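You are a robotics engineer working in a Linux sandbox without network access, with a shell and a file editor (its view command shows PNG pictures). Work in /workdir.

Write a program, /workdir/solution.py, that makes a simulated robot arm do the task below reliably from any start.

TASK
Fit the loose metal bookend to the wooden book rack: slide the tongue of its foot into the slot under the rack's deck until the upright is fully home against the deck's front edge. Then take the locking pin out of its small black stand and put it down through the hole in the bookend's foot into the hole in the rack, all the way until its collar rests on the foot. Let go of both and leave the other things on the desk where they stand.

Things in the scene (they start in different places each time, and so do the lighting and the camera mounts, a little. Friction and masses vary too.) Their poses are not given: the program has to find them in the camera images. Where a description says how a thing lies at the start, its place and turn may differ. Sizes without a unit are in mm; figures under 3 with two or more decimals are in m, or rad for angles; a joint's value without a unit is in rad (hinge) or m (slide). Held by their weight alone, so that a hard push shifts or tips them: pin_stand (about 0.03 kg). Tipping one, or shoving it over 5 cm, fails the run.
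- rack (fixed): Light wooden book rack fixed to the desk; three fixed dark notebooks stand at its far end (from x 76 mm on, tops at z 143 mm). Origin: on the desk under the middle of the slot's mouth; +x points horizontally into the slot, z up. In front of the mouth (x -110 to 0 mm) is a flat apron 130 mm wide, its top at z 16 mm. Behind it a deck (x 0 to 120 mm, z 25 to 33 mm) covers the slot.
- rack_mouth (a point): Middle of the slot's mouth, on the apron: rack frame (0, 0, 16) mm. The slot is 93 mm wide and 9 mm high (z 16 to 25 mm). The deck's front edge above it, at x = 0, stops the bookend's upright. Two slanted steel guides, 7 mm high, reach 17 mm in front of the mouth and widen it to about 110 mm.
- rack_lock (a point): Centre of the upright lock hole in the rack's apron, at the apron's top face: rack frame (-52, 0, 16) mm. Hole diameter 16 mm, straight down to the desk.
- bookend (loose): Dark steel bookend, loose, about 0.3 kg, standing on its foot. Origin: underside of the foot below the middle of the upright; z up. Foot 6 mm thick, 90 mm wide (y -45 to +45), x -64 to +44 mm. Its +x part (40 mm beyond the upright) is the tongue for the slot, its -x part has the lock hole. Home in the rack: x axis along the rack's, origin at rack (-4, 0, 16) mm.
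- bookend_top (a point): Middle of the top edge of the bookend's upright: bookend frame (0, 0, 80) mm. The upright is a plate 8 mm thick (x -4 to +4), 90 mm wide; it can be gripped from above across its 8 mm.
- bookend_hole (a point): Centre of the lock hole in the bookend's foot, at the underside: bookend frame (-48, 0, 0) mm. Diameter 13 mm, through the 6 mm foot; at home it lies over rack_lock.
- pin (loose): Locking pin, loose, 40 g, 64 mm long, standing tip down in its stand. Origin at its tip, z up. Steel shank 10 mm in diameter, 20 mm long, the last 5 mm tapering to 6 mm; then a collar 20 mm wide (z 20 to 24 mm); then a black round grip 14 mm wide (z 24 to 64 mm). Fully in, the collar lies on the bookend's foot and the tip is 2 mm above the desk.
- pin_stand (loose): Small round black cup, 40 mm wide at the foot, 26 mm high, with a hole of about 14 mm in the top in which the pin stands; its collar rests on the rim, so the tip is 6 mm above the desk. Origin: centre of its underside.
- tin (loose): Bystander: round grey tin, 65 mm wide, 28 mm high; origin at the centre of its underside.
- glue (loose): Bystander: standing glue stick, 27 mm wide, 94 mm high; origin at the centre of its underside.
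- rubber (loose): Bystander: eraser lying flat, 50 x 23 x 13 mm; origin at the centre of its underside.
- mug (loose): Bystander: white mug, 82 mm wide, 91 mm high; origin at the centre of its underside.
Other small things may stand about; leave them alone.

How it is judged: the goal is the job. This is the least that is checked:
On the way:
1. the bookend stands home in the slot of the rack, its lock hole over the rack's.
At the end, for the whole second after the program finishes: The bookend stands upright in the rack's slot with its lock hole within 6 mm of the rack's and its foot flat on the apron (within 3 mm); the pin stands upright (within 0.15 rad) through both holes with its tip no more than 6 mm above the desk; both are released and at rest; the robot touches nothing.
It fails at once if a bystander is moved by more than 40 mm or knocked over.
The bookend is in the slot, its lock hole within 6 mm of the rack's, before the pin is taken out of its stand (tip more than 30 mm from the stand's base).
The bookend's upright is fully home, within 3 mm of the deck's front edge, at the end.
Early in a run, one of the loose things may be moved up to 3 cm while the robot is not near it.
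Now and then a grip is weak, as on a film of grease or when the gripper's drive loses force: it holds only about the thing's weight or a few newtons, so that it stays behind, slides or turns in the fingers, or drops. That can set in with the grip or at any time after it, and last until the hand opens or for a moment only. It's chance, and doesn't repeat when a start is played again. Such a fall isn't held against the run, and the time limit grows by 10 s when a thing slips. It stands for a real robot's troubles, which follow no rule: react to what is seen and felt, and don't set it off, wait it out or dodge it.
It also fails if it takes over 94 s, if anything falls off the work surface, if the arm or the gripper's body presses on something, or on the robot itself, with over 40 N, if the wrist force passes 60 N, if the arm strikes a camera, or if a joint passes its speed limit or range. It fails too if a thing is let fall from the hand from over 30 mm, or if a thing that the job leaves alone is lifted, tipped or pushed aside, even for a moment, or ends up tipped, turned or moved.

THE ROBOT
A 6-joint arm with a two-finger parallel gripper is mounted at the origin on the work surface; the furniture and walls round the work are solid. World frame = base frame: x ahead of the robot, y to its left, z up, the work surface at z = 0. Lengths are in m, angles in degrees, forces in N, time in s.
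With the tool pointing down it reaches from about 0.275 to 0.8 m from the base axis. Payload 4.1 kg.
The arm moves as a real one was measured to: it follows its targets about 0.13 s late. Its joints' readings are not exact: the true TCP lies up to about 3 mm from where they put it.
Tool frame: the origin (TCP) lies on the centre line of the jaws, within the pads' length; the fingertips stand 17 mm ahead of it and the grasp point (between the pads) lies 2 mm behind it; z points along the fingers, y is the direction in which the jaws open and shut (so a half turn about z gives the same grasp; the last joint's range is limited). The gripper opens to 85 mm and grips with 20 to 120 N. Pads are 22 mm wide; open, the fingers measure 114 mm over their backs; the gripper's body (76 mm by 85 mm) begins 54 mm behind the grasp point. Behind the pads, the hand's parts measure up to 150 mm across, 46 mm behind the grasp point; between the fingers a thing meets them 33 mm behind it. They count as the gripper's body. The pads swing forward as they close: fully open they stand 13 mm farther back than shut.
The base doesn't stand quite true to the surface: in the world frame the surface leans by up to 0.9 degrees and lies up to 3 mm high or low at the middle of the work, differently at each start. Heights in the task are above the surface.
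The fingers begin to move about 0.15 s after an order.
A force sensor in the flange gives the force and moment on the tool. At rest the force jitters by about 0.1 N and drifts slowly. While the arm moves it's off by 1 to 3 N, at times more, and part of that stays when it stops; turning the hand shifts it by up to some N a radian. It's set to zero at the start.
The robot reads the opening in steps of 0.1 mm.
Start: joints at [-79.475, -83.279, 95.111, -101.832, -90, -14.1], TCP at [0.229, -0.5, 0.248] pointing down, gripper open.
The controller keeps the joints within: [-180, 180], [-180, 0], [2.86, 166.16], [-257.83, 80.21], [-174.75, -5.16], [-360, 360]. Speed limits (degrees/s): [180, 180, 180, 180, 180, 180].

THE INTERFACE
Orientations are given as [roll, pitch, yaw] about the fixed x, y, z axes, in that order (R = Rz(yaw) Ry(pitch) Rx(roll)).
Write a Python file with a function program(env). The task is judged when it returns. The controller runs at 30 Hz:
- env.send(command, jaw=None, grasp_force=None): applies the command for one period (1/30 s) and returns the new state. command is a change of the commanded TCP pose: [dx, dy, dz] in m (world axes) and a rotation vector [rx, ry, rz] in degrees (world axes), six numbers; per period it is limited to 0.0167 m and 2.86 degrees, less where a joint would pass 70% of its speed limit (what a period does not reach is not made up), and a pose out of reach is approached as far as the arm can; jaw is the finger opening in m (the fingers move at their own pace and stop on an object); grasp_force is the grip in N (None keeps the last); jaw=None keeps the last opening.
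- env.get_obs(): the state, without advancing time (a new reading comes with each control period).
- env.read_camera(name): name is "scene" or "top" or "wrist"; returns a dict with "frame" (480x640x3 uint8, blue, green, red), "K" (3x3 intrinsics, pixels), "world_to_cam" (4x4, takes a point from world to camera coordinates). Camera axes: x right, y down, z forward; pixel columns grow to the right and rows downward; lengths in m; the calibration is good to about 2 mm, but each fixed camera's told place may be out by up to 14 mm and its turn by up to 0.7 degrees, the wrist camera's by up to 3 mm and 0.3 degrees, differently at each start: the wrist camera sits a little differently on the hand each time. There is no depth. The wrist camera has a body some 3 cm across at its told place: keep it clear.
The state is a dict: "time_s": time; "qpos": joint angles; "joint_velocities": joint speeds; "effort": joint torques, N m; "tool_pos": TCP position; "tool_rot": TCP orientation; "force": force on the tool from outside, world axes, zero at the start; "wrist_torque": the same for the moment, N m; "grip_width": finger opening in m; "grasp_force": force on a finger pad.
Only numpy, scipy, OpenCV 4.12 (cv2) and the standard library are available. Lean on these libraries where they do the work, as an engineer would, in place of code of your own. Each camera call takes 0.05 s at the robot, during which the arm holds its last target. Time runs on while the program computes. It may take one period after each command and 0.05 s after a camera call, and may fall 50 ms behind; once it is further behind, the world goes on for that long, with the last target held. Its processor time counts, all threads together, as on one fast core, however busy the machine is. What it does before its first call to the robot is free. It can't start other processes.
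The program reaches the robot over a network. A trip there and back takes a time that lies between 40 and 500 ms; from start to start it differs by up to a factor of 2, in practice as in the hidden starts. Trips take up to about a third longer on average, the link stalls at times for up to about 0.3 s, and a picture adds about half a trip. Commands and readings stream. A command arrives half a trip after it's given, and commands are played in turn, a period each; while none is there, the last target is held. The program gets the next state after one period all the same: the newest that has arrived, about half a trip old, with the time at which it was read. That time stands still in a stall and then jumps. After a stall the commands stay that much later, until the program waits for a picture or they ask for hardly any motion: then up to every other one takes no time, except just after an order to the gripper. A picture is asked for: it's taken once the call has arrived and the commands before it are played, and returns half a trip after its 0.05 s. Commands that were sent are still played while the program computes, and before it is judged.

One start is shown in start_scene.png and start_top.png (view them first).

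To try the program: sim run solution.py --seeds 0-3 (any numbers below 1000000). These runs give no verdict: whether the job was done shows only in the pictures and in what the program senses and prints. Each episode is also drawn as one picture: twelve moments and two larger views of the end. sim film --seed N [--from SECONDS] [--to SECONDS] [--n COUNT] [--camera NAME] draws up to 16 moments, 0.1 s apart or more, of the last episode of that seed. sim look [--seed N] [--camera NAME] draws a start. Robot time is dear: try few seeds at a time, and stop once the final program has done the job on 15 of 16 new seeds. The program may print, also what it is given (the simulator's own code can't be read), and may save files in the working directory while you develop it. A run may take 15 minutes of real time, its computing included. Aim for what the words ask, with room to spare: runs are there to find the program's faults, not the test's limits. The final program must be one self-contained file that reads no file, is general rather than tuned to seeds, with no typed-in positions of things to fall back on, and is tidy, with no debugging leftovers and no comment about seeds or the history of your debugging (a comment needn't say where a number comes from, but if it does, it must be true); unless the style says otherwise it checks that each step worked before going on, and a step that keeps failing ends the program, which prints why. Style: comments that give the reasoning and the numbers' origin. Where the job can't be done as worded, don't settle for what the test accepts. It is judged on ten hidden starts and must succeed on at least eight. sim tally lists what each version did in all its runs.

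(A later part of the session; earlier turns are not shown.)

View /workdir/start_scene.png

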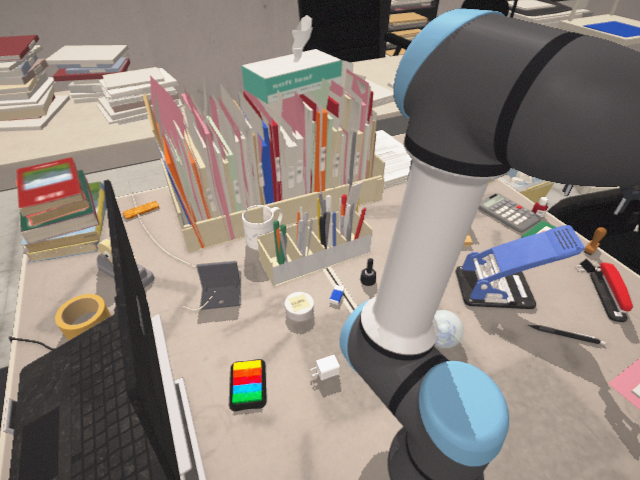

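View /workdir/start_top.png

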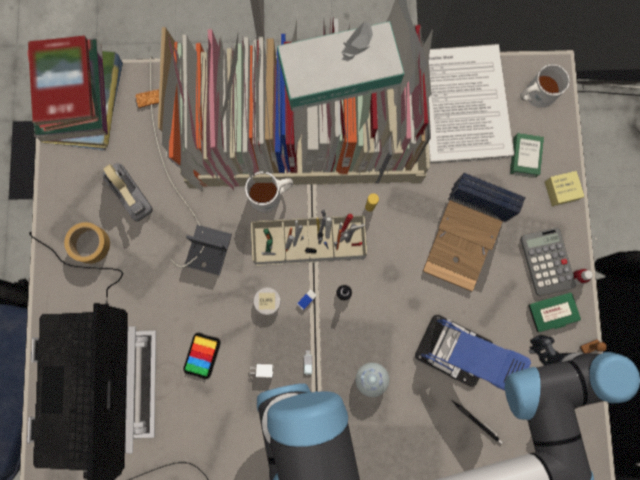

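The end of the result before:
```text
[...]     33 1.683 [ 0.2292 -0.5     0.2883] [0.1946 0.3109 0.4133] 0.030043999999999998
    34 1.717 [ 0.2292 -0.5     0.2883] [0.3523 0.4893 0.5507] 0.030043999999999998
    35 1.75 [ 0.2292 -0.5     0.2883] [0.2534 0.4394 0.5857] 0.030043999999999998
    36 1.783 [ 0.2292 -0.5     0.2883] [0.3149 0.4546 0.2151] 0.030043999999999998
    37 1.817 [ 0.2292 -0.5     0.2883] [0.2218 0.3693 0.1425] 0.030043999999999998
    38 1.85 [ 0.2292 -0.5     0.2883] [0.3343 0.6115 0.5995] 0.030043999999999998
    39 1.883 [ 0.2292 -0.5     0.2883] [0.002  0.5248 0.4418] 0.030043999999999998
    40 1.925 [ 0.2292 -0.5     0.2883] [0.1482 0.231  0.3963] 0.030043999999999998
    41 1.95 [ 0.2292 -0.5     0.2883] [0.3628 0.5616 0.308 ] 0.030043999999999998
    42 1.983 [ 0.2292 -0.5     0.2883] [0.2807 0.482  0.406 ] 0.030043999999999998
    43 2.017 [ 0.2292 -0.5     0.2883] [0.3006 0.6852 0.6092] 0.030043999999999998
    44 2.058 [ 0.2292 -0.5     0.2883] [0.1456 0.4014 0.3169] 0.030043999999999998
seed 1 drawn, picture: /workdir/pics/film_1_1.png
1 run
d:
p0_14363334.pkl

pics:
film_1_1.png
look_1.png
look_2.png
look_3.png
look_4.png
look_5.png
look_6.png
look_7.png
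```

```bash
cd /workdir; for i in 1 2 3 4 5 6; do cp pics/look_$i.png d/top_$i.png; done; for s in $(seq 7 36); do p=$(sim look --seed $s --camera top | awk '{print $2}'); mv $p d/top_$s.png; done
cat > rect.py <<'E'
import cv2,numpy as np,pickle,glob
c=pickle.load(open(glob.glob('d/p0*')[0],'rb'))['top']
def rect(f,z=0,res=0.002):
    xs=np.arange(0.75,0.15,-res); ys=np.arange(0.5,-0.65,-res)
    X,Y=np.meshgrid(xs,ys,indexing='ij')
    P=np.stack([X,Y,X*0+z,X*0+1],-1)@(c['K']@c['world_to_cam'][:3]).T
    return cv2.remap(f,(P[...,0]/P[...,2]).astype('f4'),(P[...,1]/P[...,2]).astype('f4'),cv2.INTER_CUBIC)
I=[rect(cv2.imread(f'd/top_{i}.png')) for i in range(7,25)]
cv2.imwrite('m.png',np.vstack([np.hstack(I[i:i+3]) for i in range(0,18,3)]))
r=rect(c['frame'],res=0.001)
for x in np.arange(0.2,0.75,0.1): cv2.line(r,(0,int((0.75-x)*1000)),(2000,int((0.75-x)*1000)),(0,255,0)); cv2.putText(r,'%.1f'%x,(0,int((0.75-x)*1000)),0,0.5,(0,255,255))
for y in np.arange(-0.6,0.5,0.1): cv2.line(r,(int((0.5-y)*1000),0),(int((0.5-y)*1000),2000),(0,255,0)); cv2.putText(r,'%.1f'%y,(int((0.5-y)*1000),15),0,0.5,(0,255,255))
cv2.imwrite('m2.png',r)
E
python3 rect.py
```

View /workdir/m.png

View /workdir/m2.png

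View /workdir/pics/film_1_1.png

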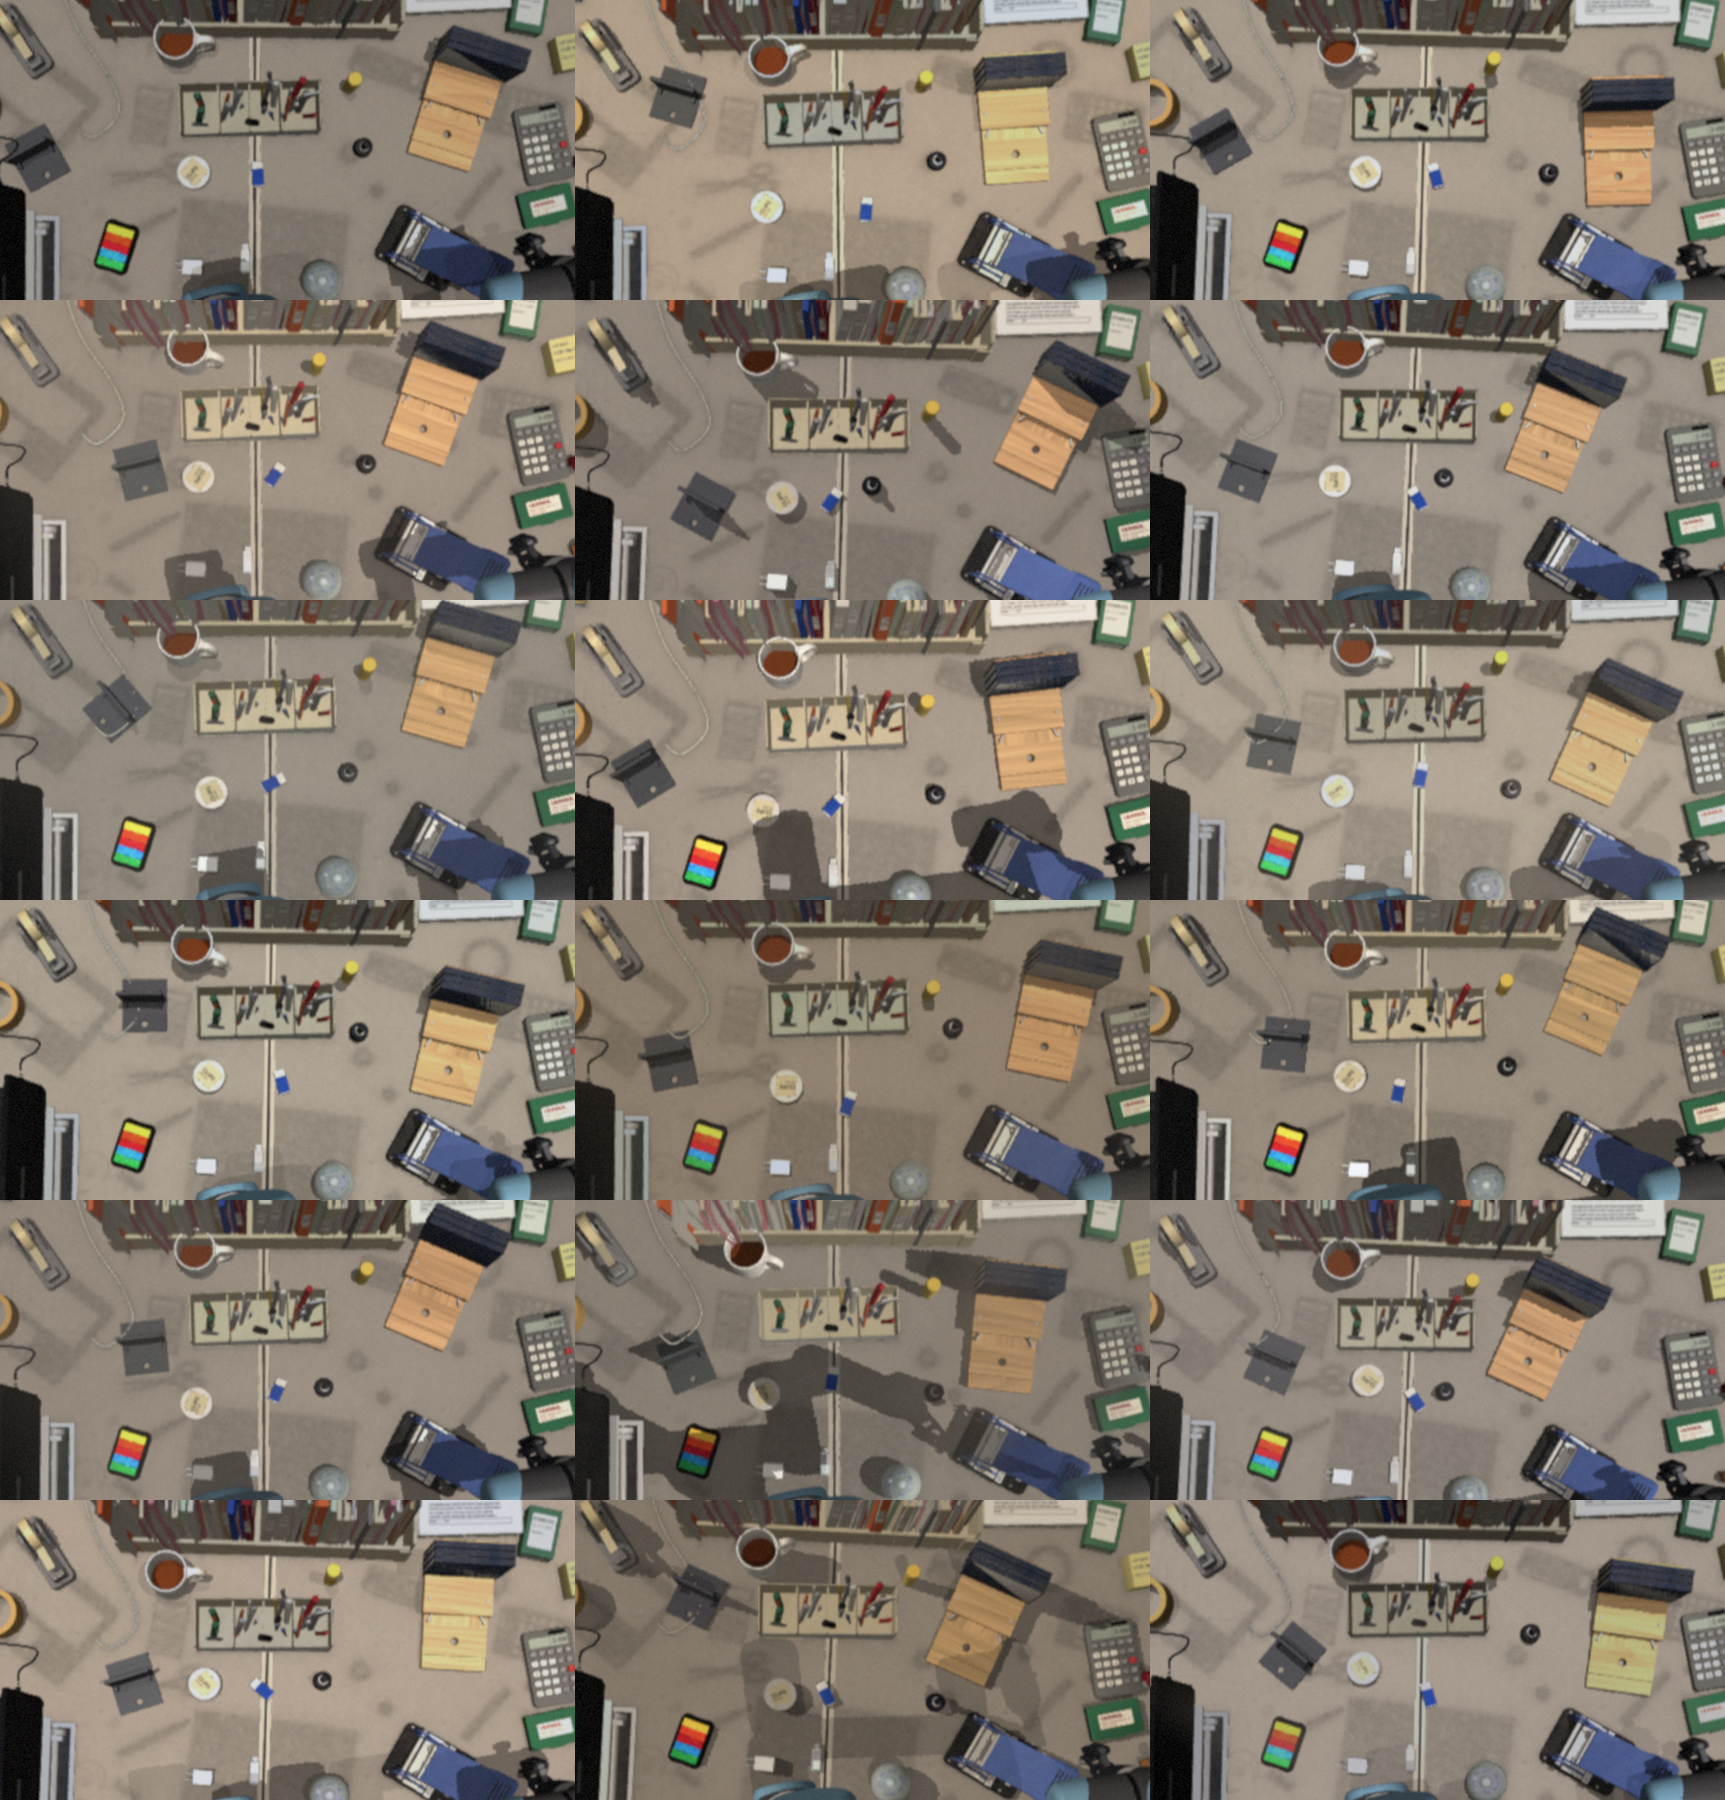

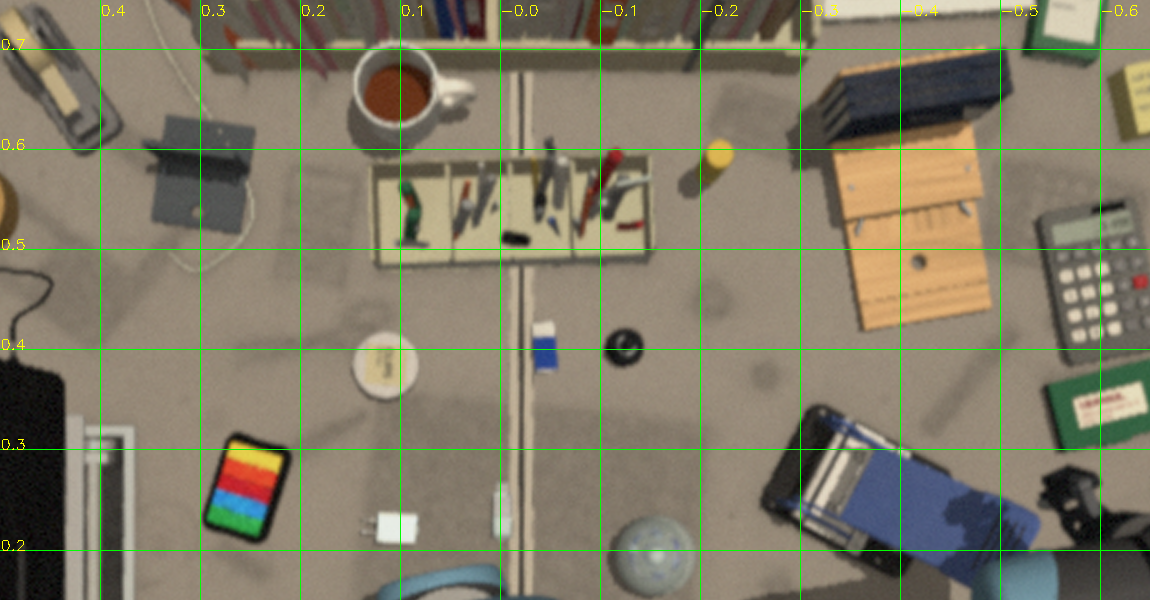

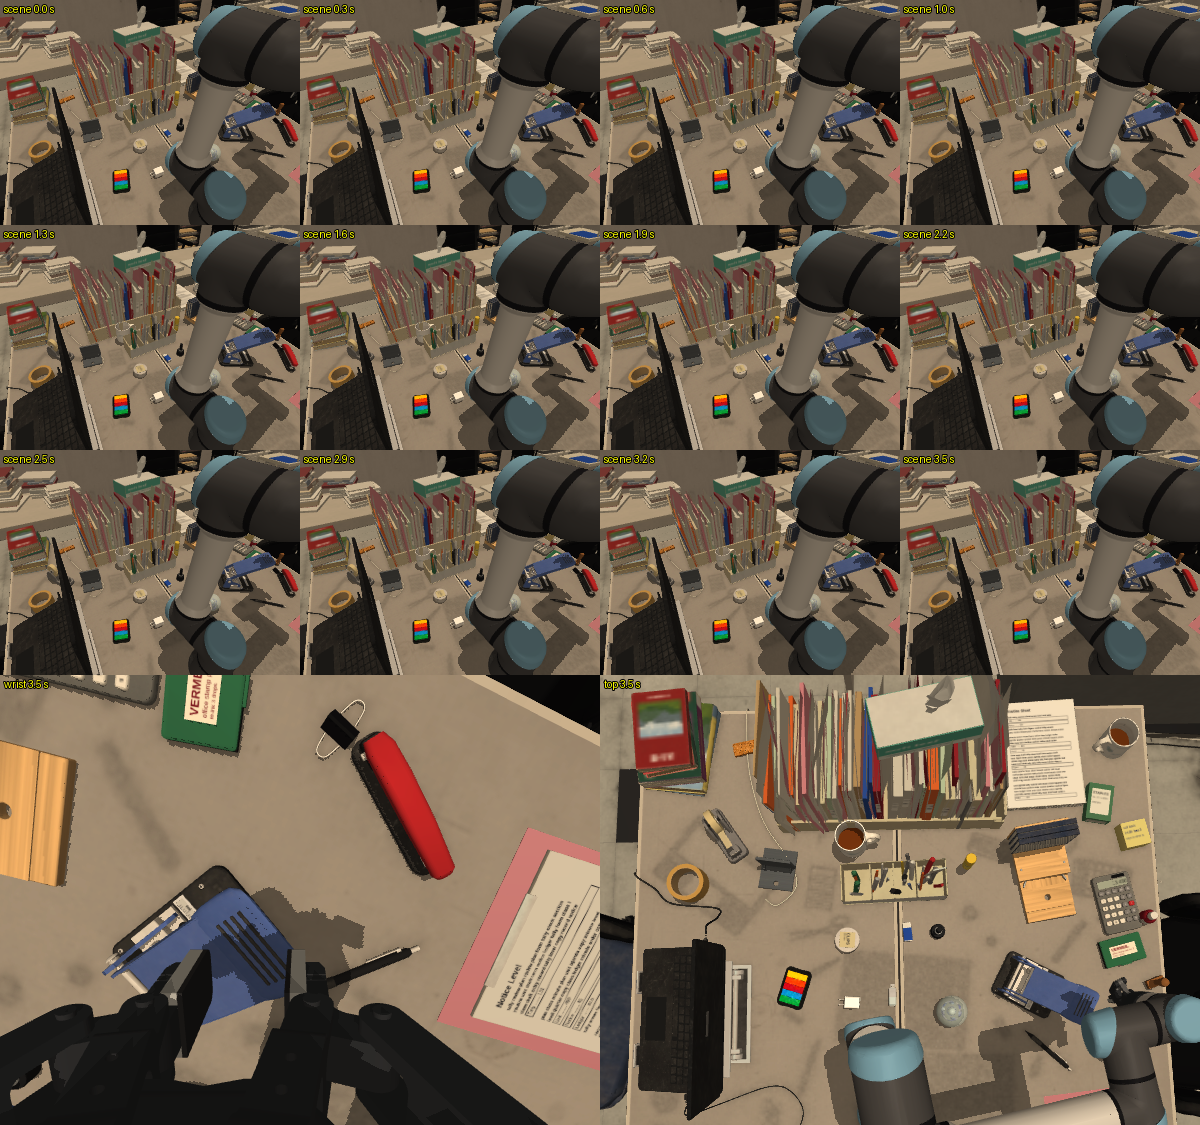

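```bash
cd /workdir; cat > p1.py <<'E'
import numpy as np, pickle, time
from scipy.spatial.transform import Rotation as Rot
def program(env):
    s=env.get_obs(); st={'p':np.array(s['tool_pos']),'R':Rot.from_euler('xyz',s['tool_rot'],degrees=True)}
    out=[]
    def move(p,yaw,jaw=None):
        R=Rot.from_euler('xyz',[180,0,yaw],degrees=True); d=np.array(p)-st['p']; r=(R*st['R'].inv()).as_rotvec(degrees=True)
        n=int(max(np.linalg.norm(d)/0.22,np.linalg.norm(r)/45,0.5)*30)
        u=np.diff((1-np.cos(np.linspace(0,np.pi,n+1)))/2)
        for k in u: env.send(np.r_[d*k,r*k],jaw=jaw)
        st['p']=np.array(p);st['R']=R
        for k in range(14): s=env.send(np.zeros(6))
        print(np.round((s['tool_pos']-st['p'])*1000,2),s['tool_rot'].round(2),s['force'].round(2),s['wrist_torque'].round(3),s['qpos'].round(0),s['grip_width'])
        c=env.read_camera('wrist'); c['s']=env.get_obs(); out.append(c)
    move([0.48,-0.40,0.22],-90)
    move([0.48,-0.40,0.12],-82)
    move([0.48,-0.40,0.2],-90)
    move([0.39,-0.10,0.2],-90)
    move([0.39,-0.11,0.10],-90)
    move([0.39,-0.10,0.22],-90,0.0)
    move([0.42,0.27,0.22],-90,0.085)
    move([0.56,0.31,0.2],-90)
    move([0.57,0.31,0.12],-98)
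    pickle.dump(out,open('d/p1.pkl','wb'))
E
sim run p1.py --seeds 1; python3 -c "
import cv2,numpy as np,pickle
I=[c['frame'] for c in pickle.load(open('d/p1.pkl','rb'))]
cv2.imwrite('m.png',np.vstack([np.hstack(I[i:i+3]) for i in range(0,9,3)]))"
```

View /workdir/m.png

```text
seed 1: ran (14.86 s)
  peaks (forces smoothed over 0.04 s; joint_speed as a share of its limit): {'wrist_N': 1.95, 'joint_speed': 0.36}
  printed:
    [-0.02  0.01 -0.02] [180.     0.   -89.99] [-1.5  -0.21  0.33] [-0.005  0.01  -0.015] [ -52.  -72.   86. -104.  -90.   38.] 0.085396
    [-0.01  0.01  0.02] [180.     0.   -82.01] [-0.85  0.31  0.01] [ 0.004  0.001 -0.009] [ -52.  -68.   95. -117.  -90.   30.] 0.085396
    [ 0.02 -0.02 -0.02] [-1.7999e+02 -1.0000e-02 -8.9990e+01] [-1.51  0.4  -0.26] [ 0.003  0.008 -0.03 ] [ -52.  -72.   88. -106.  -90.   38.] 0.085396
    [ 0.01 -0.02  0.  ] [-180.   -0.  -90.] [-1.85 -0.55  0.3 ] [ 0.013  0.014 -0.029] [ -34. -103.  121. -108.  -90.   56.] 0.085396
    [-0.01  0.02  0.04] [179.99   0.   -90.  ] [-2.04 -0.68  0.35] [-0.007  0.009 -0.033] [ -35.  -95.  131. -126.  -90.   55.] 0.085396
    [ 0.03 -0.01 -0.05] [-179.99   -0.    -90.  ] [-1.7  -0.7  -0.21] [ 0.007 -0.002 -0.027] [ -34. -104.  118. -105.  -90.   56.] 0.0
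    [-0.01 -0.01 -0.02] [180.   0. -90.] [-1.19 -0.96 -0.3 ] [ 0.007  0.    -0.021] [  17.  -89.  106. -107.  -90.  107.] 0.084952
    [-0.05 -0.02 -0.05] [180.  -0. -90.] [-1.71 -0.76  0.02] [-0.011  0.004 -0.019] [  17.  -70.   85. -106.  -90.  107.] 0.084952
    [-0.01 -0.    0.01] [179.99  -0.   -97.99] [-1.88 -0.37  0.7 ] [-0.008  0.013 -0.037] [  17.  -65.   90. -116.  -90.  115.] 0.084952
seed 1 drawn, picture: /workdir/pics/film_2_1.png
1 run
```

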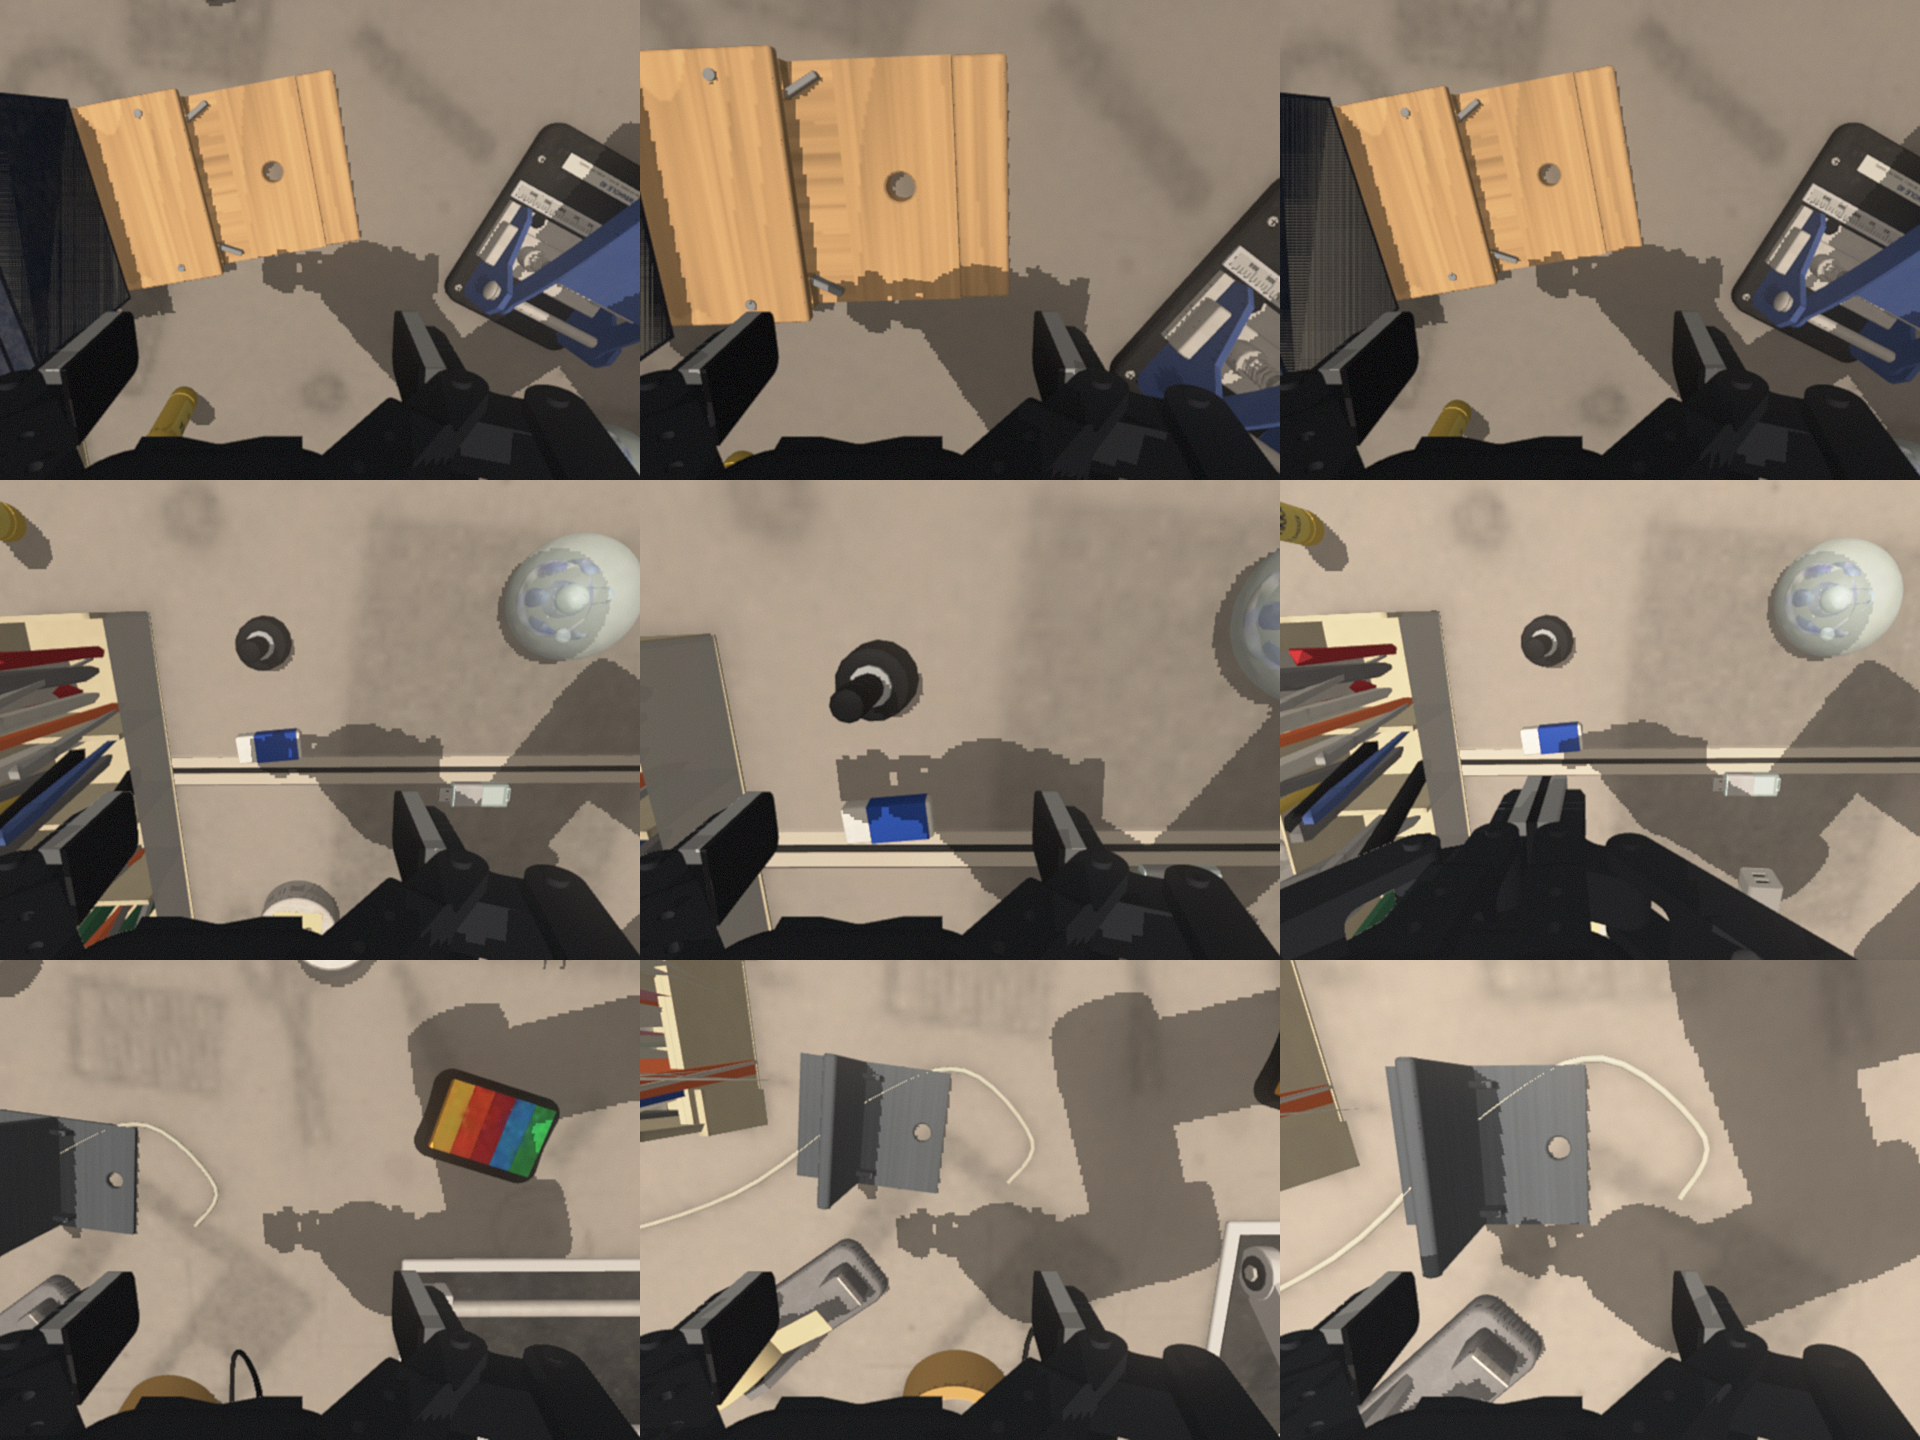

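```bash
cd /workdir; cat > vis.py <<'E'
import cv2
import numpy as np
from scipy import ndimage
from scipy.optimize import least_squares
from scipy.spatial.transform import Rotation

MM = 1e-3


# ---------------------------------------------------------------- geometry

def pose(xyz=(0, 0, 0), yaw=0.0, pitch=0.0, roll=0.0):
    """4x4 transform from a position (m) and angles (degrees)."""
    T = np.eye(4)
    T[:3, :3] = Rotation.from_euler("xyz", [roll, pitch, yaw], degrees=True).as_matrix()
    T[:3, 3] = xyz
    return T


def mm(*values):
    return np.array(values, float) * MM


def apply(T, points):
    return points @ T[:3, :3].T + T[:3, 3]


def shifted(T, offset):
    """T moved by an offset given in world axes."""
    return pose(offset) @ T


def yaw_of(T):
    return np.degrees(np.arctan2(T[1, 0], T[0, 0]))


def tilt_of(T):
    return np.degrees(np.arccos(np.clip(T[2, 2], -1, 1)))


def box(x, y, z):
    return np.array([(a, b, c) for a in x for b in y for c in z]) * MM


def circle(radius, z, x=0.0):
    a = np.linspace(0, 2 * np.pi, 32, endpoint=False)
    return np.c_[x + radius * np.cos(a), radius * np.sin(a), np.full(len(a), z)] * MM


def cylinder(radius, z0, z1):
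    return np.vstack([circle(radius, z0), circle(radius, z1)])


# ------------------------------------------------------------------ vision

class View:
    """One picture with its calibration. `hand`: convex bodies that block the sight."""

    def __init__(self, frame, K, world_to_cam, hand=()):
        # In log colours a shadow or another exposure only adds a constant.
        self.log = np.log(frame.astype(np.float32) + 8)
        self.P = K @ world_to_cam[:3]
        self.eye = np.linalg.inv(world_to_cam)[:3, 3]
        self.free = np.zeros(frame.shape[:2], np.uint8)
        self.free[4:-4, 4:-4] = 1
        for body in hand:
            cv2.fillConvexPoly(self.free, cv2.convexHull(self.project(body).astype(np.int32)), 0)
        self._features = {}

    def project(self, points):
        q = points @ self.P[:, :3].T + self.P[:, 3]
        return q[..., :2] / q[..., 2:]

    def feature(self, colour):
        if colour not in self._features:
            self._features[colour] = cv2.GaussianBlur(self.log @ np.float32(colour), (0, 0), 0.8)
        return self._features[colour]

    def sees(self, pixels):
        return sample(self.free, pixels[None])[0] > 0

    def ground(self, pixel, z):
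        """The point at height z that a pixel shows."""
        ray = np.linalg.solve(self.P[:, :3], np.r_[pixel, 1])
        return self.eye + ray * (z - self.eye[2]) / ray[2]


def sample(image, pixels):
    return cv2.remap(image, pixels.astype(np.float32), None, cv2.INTER_LINEAR,
                     borderMode=cv2.BORDER_REPLICATE)


def grid(centre, half, step, z):
    x, y = (np.arange(c - h, c + h, step) for c, h in zip(centre[:2], np.broadcast_to(half, 2)))
    return np.stack(np.broadcast_arrays(x[:, None], y[None, :], z), -1)


def inside(polygon, pixels, margin):
    """Which pixels lie within `margin` of a convex polygon (ordered as by cv2.convexHull)."""
    normals = outward(np.roll(polygon, -1, 0) - polygon)
    return (pixels @ normals.T - (polygon * normals).sum(1)).max(1) < margin


def outward(sides):
    return np.c_[sides[:, 1], -sides[:, 0]] / (np.linalg.norm(sides, axis=1)[:, None] + 1e-9)


class Shape:
    """A thing as convex parts, recognised by its outline.

    colour: weights on log blue, green, red that make it stand out from what is behind it.
    edge:   the step in that sum, per pixel, which counts as a clear edge.
    parts:  convex point sets; the first is the flat one that the search looks for.
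    hole:   (x, radius, bottom z, top z) in mm of an upright hole that can be seen through.
    bright: a part of the opposite contrast, which only the last of `parts` can hide.
    """

    def __init__(self, colour, edge, parts, hole=None, bright=None, round_=False):
        self.colour, self.edge, self.parts = colour, edge, parts
        self.hole, self.bright, self.round = hole, bright, round_

    def outline(self, view, T):
        """Visible outline points (own frame) and their outward normals in the picture."""
        bodies = self.parts + ([] if self.bright is None else [self.bright])
        hulls = []
        for body in bodies:
            px = view.project(apply(T, body))
            order = cv2.convexHull(px.astype(np.float32), returnPoints=False)[:, 0]
            hulls.append((body[order], px[order]))
        points, normals = [], []
        for i, (corners, px) in enumerate(hulls):
            sides = np.roll(px, -1, 0) - px
            ends = np.r_[0, np.cumsum(np.linalg.norm(sides, axis=1))]
            at = np.arange(0, ends[-1], np.clip(ends[-1] / 80, 1.5, 6))
            k = np.searchsorted(ends, at, "right") - 1
            share = (at - ends[k]) / (ends[k + 1] - ends[k])
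            p = corners[k] + share[:, None] * (np.roll(corners, -1, 0) - corners)[k]
            q = view.project(apply(T, p))
            is_bright = i == len(self.parts)
            keep = view.sees(q)
            for j in [i - 1] if is_bright else range(len(hulls)):
                if j != i:
                    keep &= ~inside(hulls[j][1], q, 1.0)
            points.append(p[keep])
            normals.append(outward(sides)[k][keep] * (-1 if is_bright else 1))
        if self.hole:
            # What shows through a hole is bounded by the near top rim and the far bottom rim.
            x, radius, bottom, top = self.hole
            p = circle(radius, top, x)
            radial = p - p.mean(0)
            far = ((apply(np.linalg.inv(T), view.eye) - p) * radial).sum(1) < 0
            p[far, 2] = bottom * MM
            q = view.project(apply(T, p))
            n = view.project(apply(T, p - 0.1 * radial)) - q
            keep = view.sees(q) & ~inside(hulls[1][1], q, 1.0)
            points.append(p[keep])
            normals.append((n / np.linalg.norm(n, axis=1)[:, None])[keep])
        return np.vstack(points), np.vstack(normals)

    def edges(self, view, T, reach):
        """For each outline point: its normal, the pixel of the best edge near it, and its strength."""
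        points, normals = self.outline(view, T)
        if not len(points):
            return points, normals, normals, np.zeros(0)
        px = view.project(apply(T, points))
        steps = np.arange(-reach - 1, reach + 1.01, 0.5)
        profile = sample(view.feature(self.colour), px[:, None] + steps[:, None] * normals[:, None])
        fall, steps = profile[:, :-2] - profile[:, 2:], steps[1:-1]
        a, b, c = fall[:, :-2], fall[:, 1:-1], fall[:, 2:]
        steps = steps[1:-1]
        merit = np.where((b >= a) & (b >= c), b, 0) * np.exp(-0.7 * (steps / reach) ** 2)
        best = np.arange(len(px)), merit.argmax(1)
        a, b, c = a[best], b[best], c[best]
        offset = steps[best[1]] + 0.25 * np.clip((c - a) / np.maximum(2 * b - a - c, 1e-6), -1, 1)
        strength = np.where(merit[best] > 0, np.clip(b / self.edge, 0, 1), 0)
        return points, normals, px + offset[:, None] * normals, strength

    def fit(self, views, T, slack, reaches=(8, 4, 2)):
        """Pull the outline onto the pictures' edges.

        slack: how far T may be off along (mm) and about (degrees) its own axes; 0 holds an axis.
        Returns the pose and the share of the outline that lies on an edge.
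        """
        slack = np.array(slack, float)
        free = slack > 0

        def placed(v):
            d = np.zeros(6)
            d[free] = v
            return T @ pose(d[:3] * MM, *d[:2:-1])

        def misses(v, found):
            at = placed(v)
            return np.concatenate([((view.project(apply(at, p)) - px) * n).sum(1)
                                   for view, (p, n, px, _) in zip(views, found)])

        v = np.zeros(free.sum())
        for reach in reaches:
            found = [self.edges(view, placed(v), reach) for view in views]
            weight = np.concatenate([f[3] for f in found])
            if len(weight) < 15:
                return T, 0.0
            v = least_squares(lambda u: np.r_[weight * misses(u, found), 0.5 * u / slack[free]], v,
                              loss="cauchy", f_scale=reach / 4, max_nfev=8, ftol=1e-3).x
        return placed(v), float(np.mean(weight * (np.abs(misses(v, found)) < 1.2)))

    def search(self, view, centre, half, step, count, allowed=None):
        """The `count` likeliest upright poses near `centre`, by edge directions in a plan view."""
        flat = self.parts[0]
        cells = grid(centre, half, step, centre[2] + flat[:, 2].max())
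        px = view.project(cells)
        plan = cv2.GaussianBlur(sample(view.feature(self.colour), px), (0, 0), 1.0)
        slope = np.dstack(np.gradient(plan))
        slope *= (sample(view.free, px) / (np.linalg.norm(slope, axis=2) + self.edge))[..., None]
        r = int(np.linalg.norm(flat[:, :2], axis=1).max() / step) + 3
        slope = cv2.copyMakeBorder(slope, r, r, r, r, cv2.BORDER_CONSTANT)
        yaws = [0] if self.round else np.arange(0, 360, 6)
        scores = []
        for yaw in yaws:
            mask = np.zeros((2 * r + 1, 2 * r + 1), np.uint8)
            layers = [(flat, 255)] + ([(circle(self.hole[1], 0, self.hole[0]), 0)] if self.hole else [])
            for points, value in layers:
                corners = (apply(pose(yaw=yaw), points)[:, 1::-1] / step + r) * 16
                cv2.fillConvexPoly(mask, cv2.convexHull(corners.astype(np.int32)), value, shift=4)
            template = np.dstack(np.gradient(cv2.GaussianBlur(mask.astype(np.float32), (0, 0), 0.7)))
            template /= np.linalg.norm(template, axis=2).sum()
            scores.append(cv2.matchTemplate(slope, template, cv2.TM_CCORR))
        scores = np.array(scores) * (1 if allowed is None else allowed(cells))
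        peaks = np.argwhere((scores == ndimage.maximum_filter(scores, 5, mode="wrap")) & (scores > 0.05))
        peaks = peaks[np.argsort(-scores[tuple(peaks.T)])[:count]]
        return [pose([*cells[i, j, :2], centre[2]], yaws[k]) for k, i, j in peaks]


RACK = Shape((-1, 0, 1), 0.06, [box((-110, 0), (-65, 65), (0, 16)), box((0, 120), (-70, 70), (0, 33))], hole=(-52, 8, 0, 16))
BOOKEND = Shape((1.5, -0.5, -2), 0.12, [box((-64, 44), (-45, 45), (0, 6)), box((-4, 4), (-45, 45), (6, 80))], hole=(-48, 6.5, 0, 6))
STAND = Shape((-0.33, -0.34, -0.33), 0.15, [cylinder(20, 0, 4), cylinder(7, 30, 70)], bright=cylinder(10, 26, 30), round_=True)
E
cat > t1.py <<'E'
from vis import *
import pickle,glob,time
def draw(im,view,S,T,sc=1,col=(0,255,0)):
    p,n=S.outline(view,T)
    for q in view.project(apply(T,p)): cv2.circle(im,tuple((((q+.5)*sc-.5)*16).astype(int)),12,col,-1,cv2.LINE_AA,4)
if __name__=='__main__':
  D=pickle.load(open('d/p1.pkl','rb')); out=[]
  hand=[box((-30,13),(-90,90),(-40,8))]
  for i,S,c in [(0,RACK,(.53,-.41,0)),(1,RACK,(.53,-.41,0)),(3,STAND,(.4,-.12,0)),(4,STAND,(.4,-.12,0)),(7,BOOKEND,(.58,.29,0)),(8,BOOKEND,(.58,.29,0))]:
    d=D[i]; s=d['s']; Tt=pose(s['tool_pos'],*s['tool_rot'][::-1])
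    v=View(d['frame'],d['K'],d['world_to_cam'],[apply(Tt,h) for h in hand])
    t=time.process_time(); C=S.search(v,np.array(c),0.15,0.0025,4); t1=time.process_time()
    R=[S.fit([v],T,(10,10,5,0,0,0 if S.round else 10)) for T in C]; t2=time.process_time()
    T,q=max(R,key=lambda r:r[1]); print(i,T[:3,3].round(4),round(yaw_of(T),2),[round(r[1],2) for r in R],t1-t,t2-t1)
    im=cv2.resize(d['frame'],None,fx=2,fy=2,interpolation=cv2.INTER_CUBIC); draw(im,v,S,T,2); out.append(im[50:700,:850])
  print(np.linalg.inv(Tt)@np.linalg.inv(d['world_to_cam']))
  cv2.imwrite('m.png',np.vstack([np.hstack(out[i:i+2]) for i in (0,2,4)]))
  P=pickle.load(open(glob.glob('d/p0*')[0],'rb'))
  cv2.imwrite('m2.png',np.hstack([cv2.resize(P[k]['frame'],None,fx=1.5,fy=1.5) for k in('scene','top')]))
E
python3 t1.py
```

View /workdir/m.png

View /workdir/m2.png

```text
0 [ 5.529e-01 -4.247e-01 -3.000e-04] 10.07 [0.78, 0.4, 0.18, 0.14] 0.2153677920000001 0.030684121999999814
1 [ 0.5529 -0.424   0.0006] 10.23 [0.95, 0.23, 0.48, 0.23] 0.21424062199999994 0.031307581999999945
3 [ 0.4171 -0.1412 -0.0015] 0.0 [0.91, 0.31, 0.19, 0.23] 0.004205852000000121 0.027759689999999893
4 [ 0.4176 -0.1404 -0.0052] 0.0 [0.86, 0.12, 0.13, 0.13] 0.003701410999999988 0.02875103099999987
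7 [ 0.6211  0.2694 -0.0017] -7.61 [0.91, 0.53, 0.32, 0.36] 0.15526074999999984 0.027954350000000128
8 [ 0.6208  0.2691 -0.0012] -7.51 [0.84, 0.51, 0.47, 0.47] 0.15199200800000012 0.02914207099999988
[[-4.77033685e-04 -9.65052804e-01 -2.62055067e-01  6.77530296e-02]
 [ 9.99999694e-01 -6.22939805e-04  4.73702981e-04  1.72537480e-02]
 [-6.20392922e-04 -2.62054761e-01  9.65052805e-01 -1.25997047e-01]
 [ 0.00000000e+00  0.00000000e+00  0.00000000e+00  1.00000000e+00]]
```

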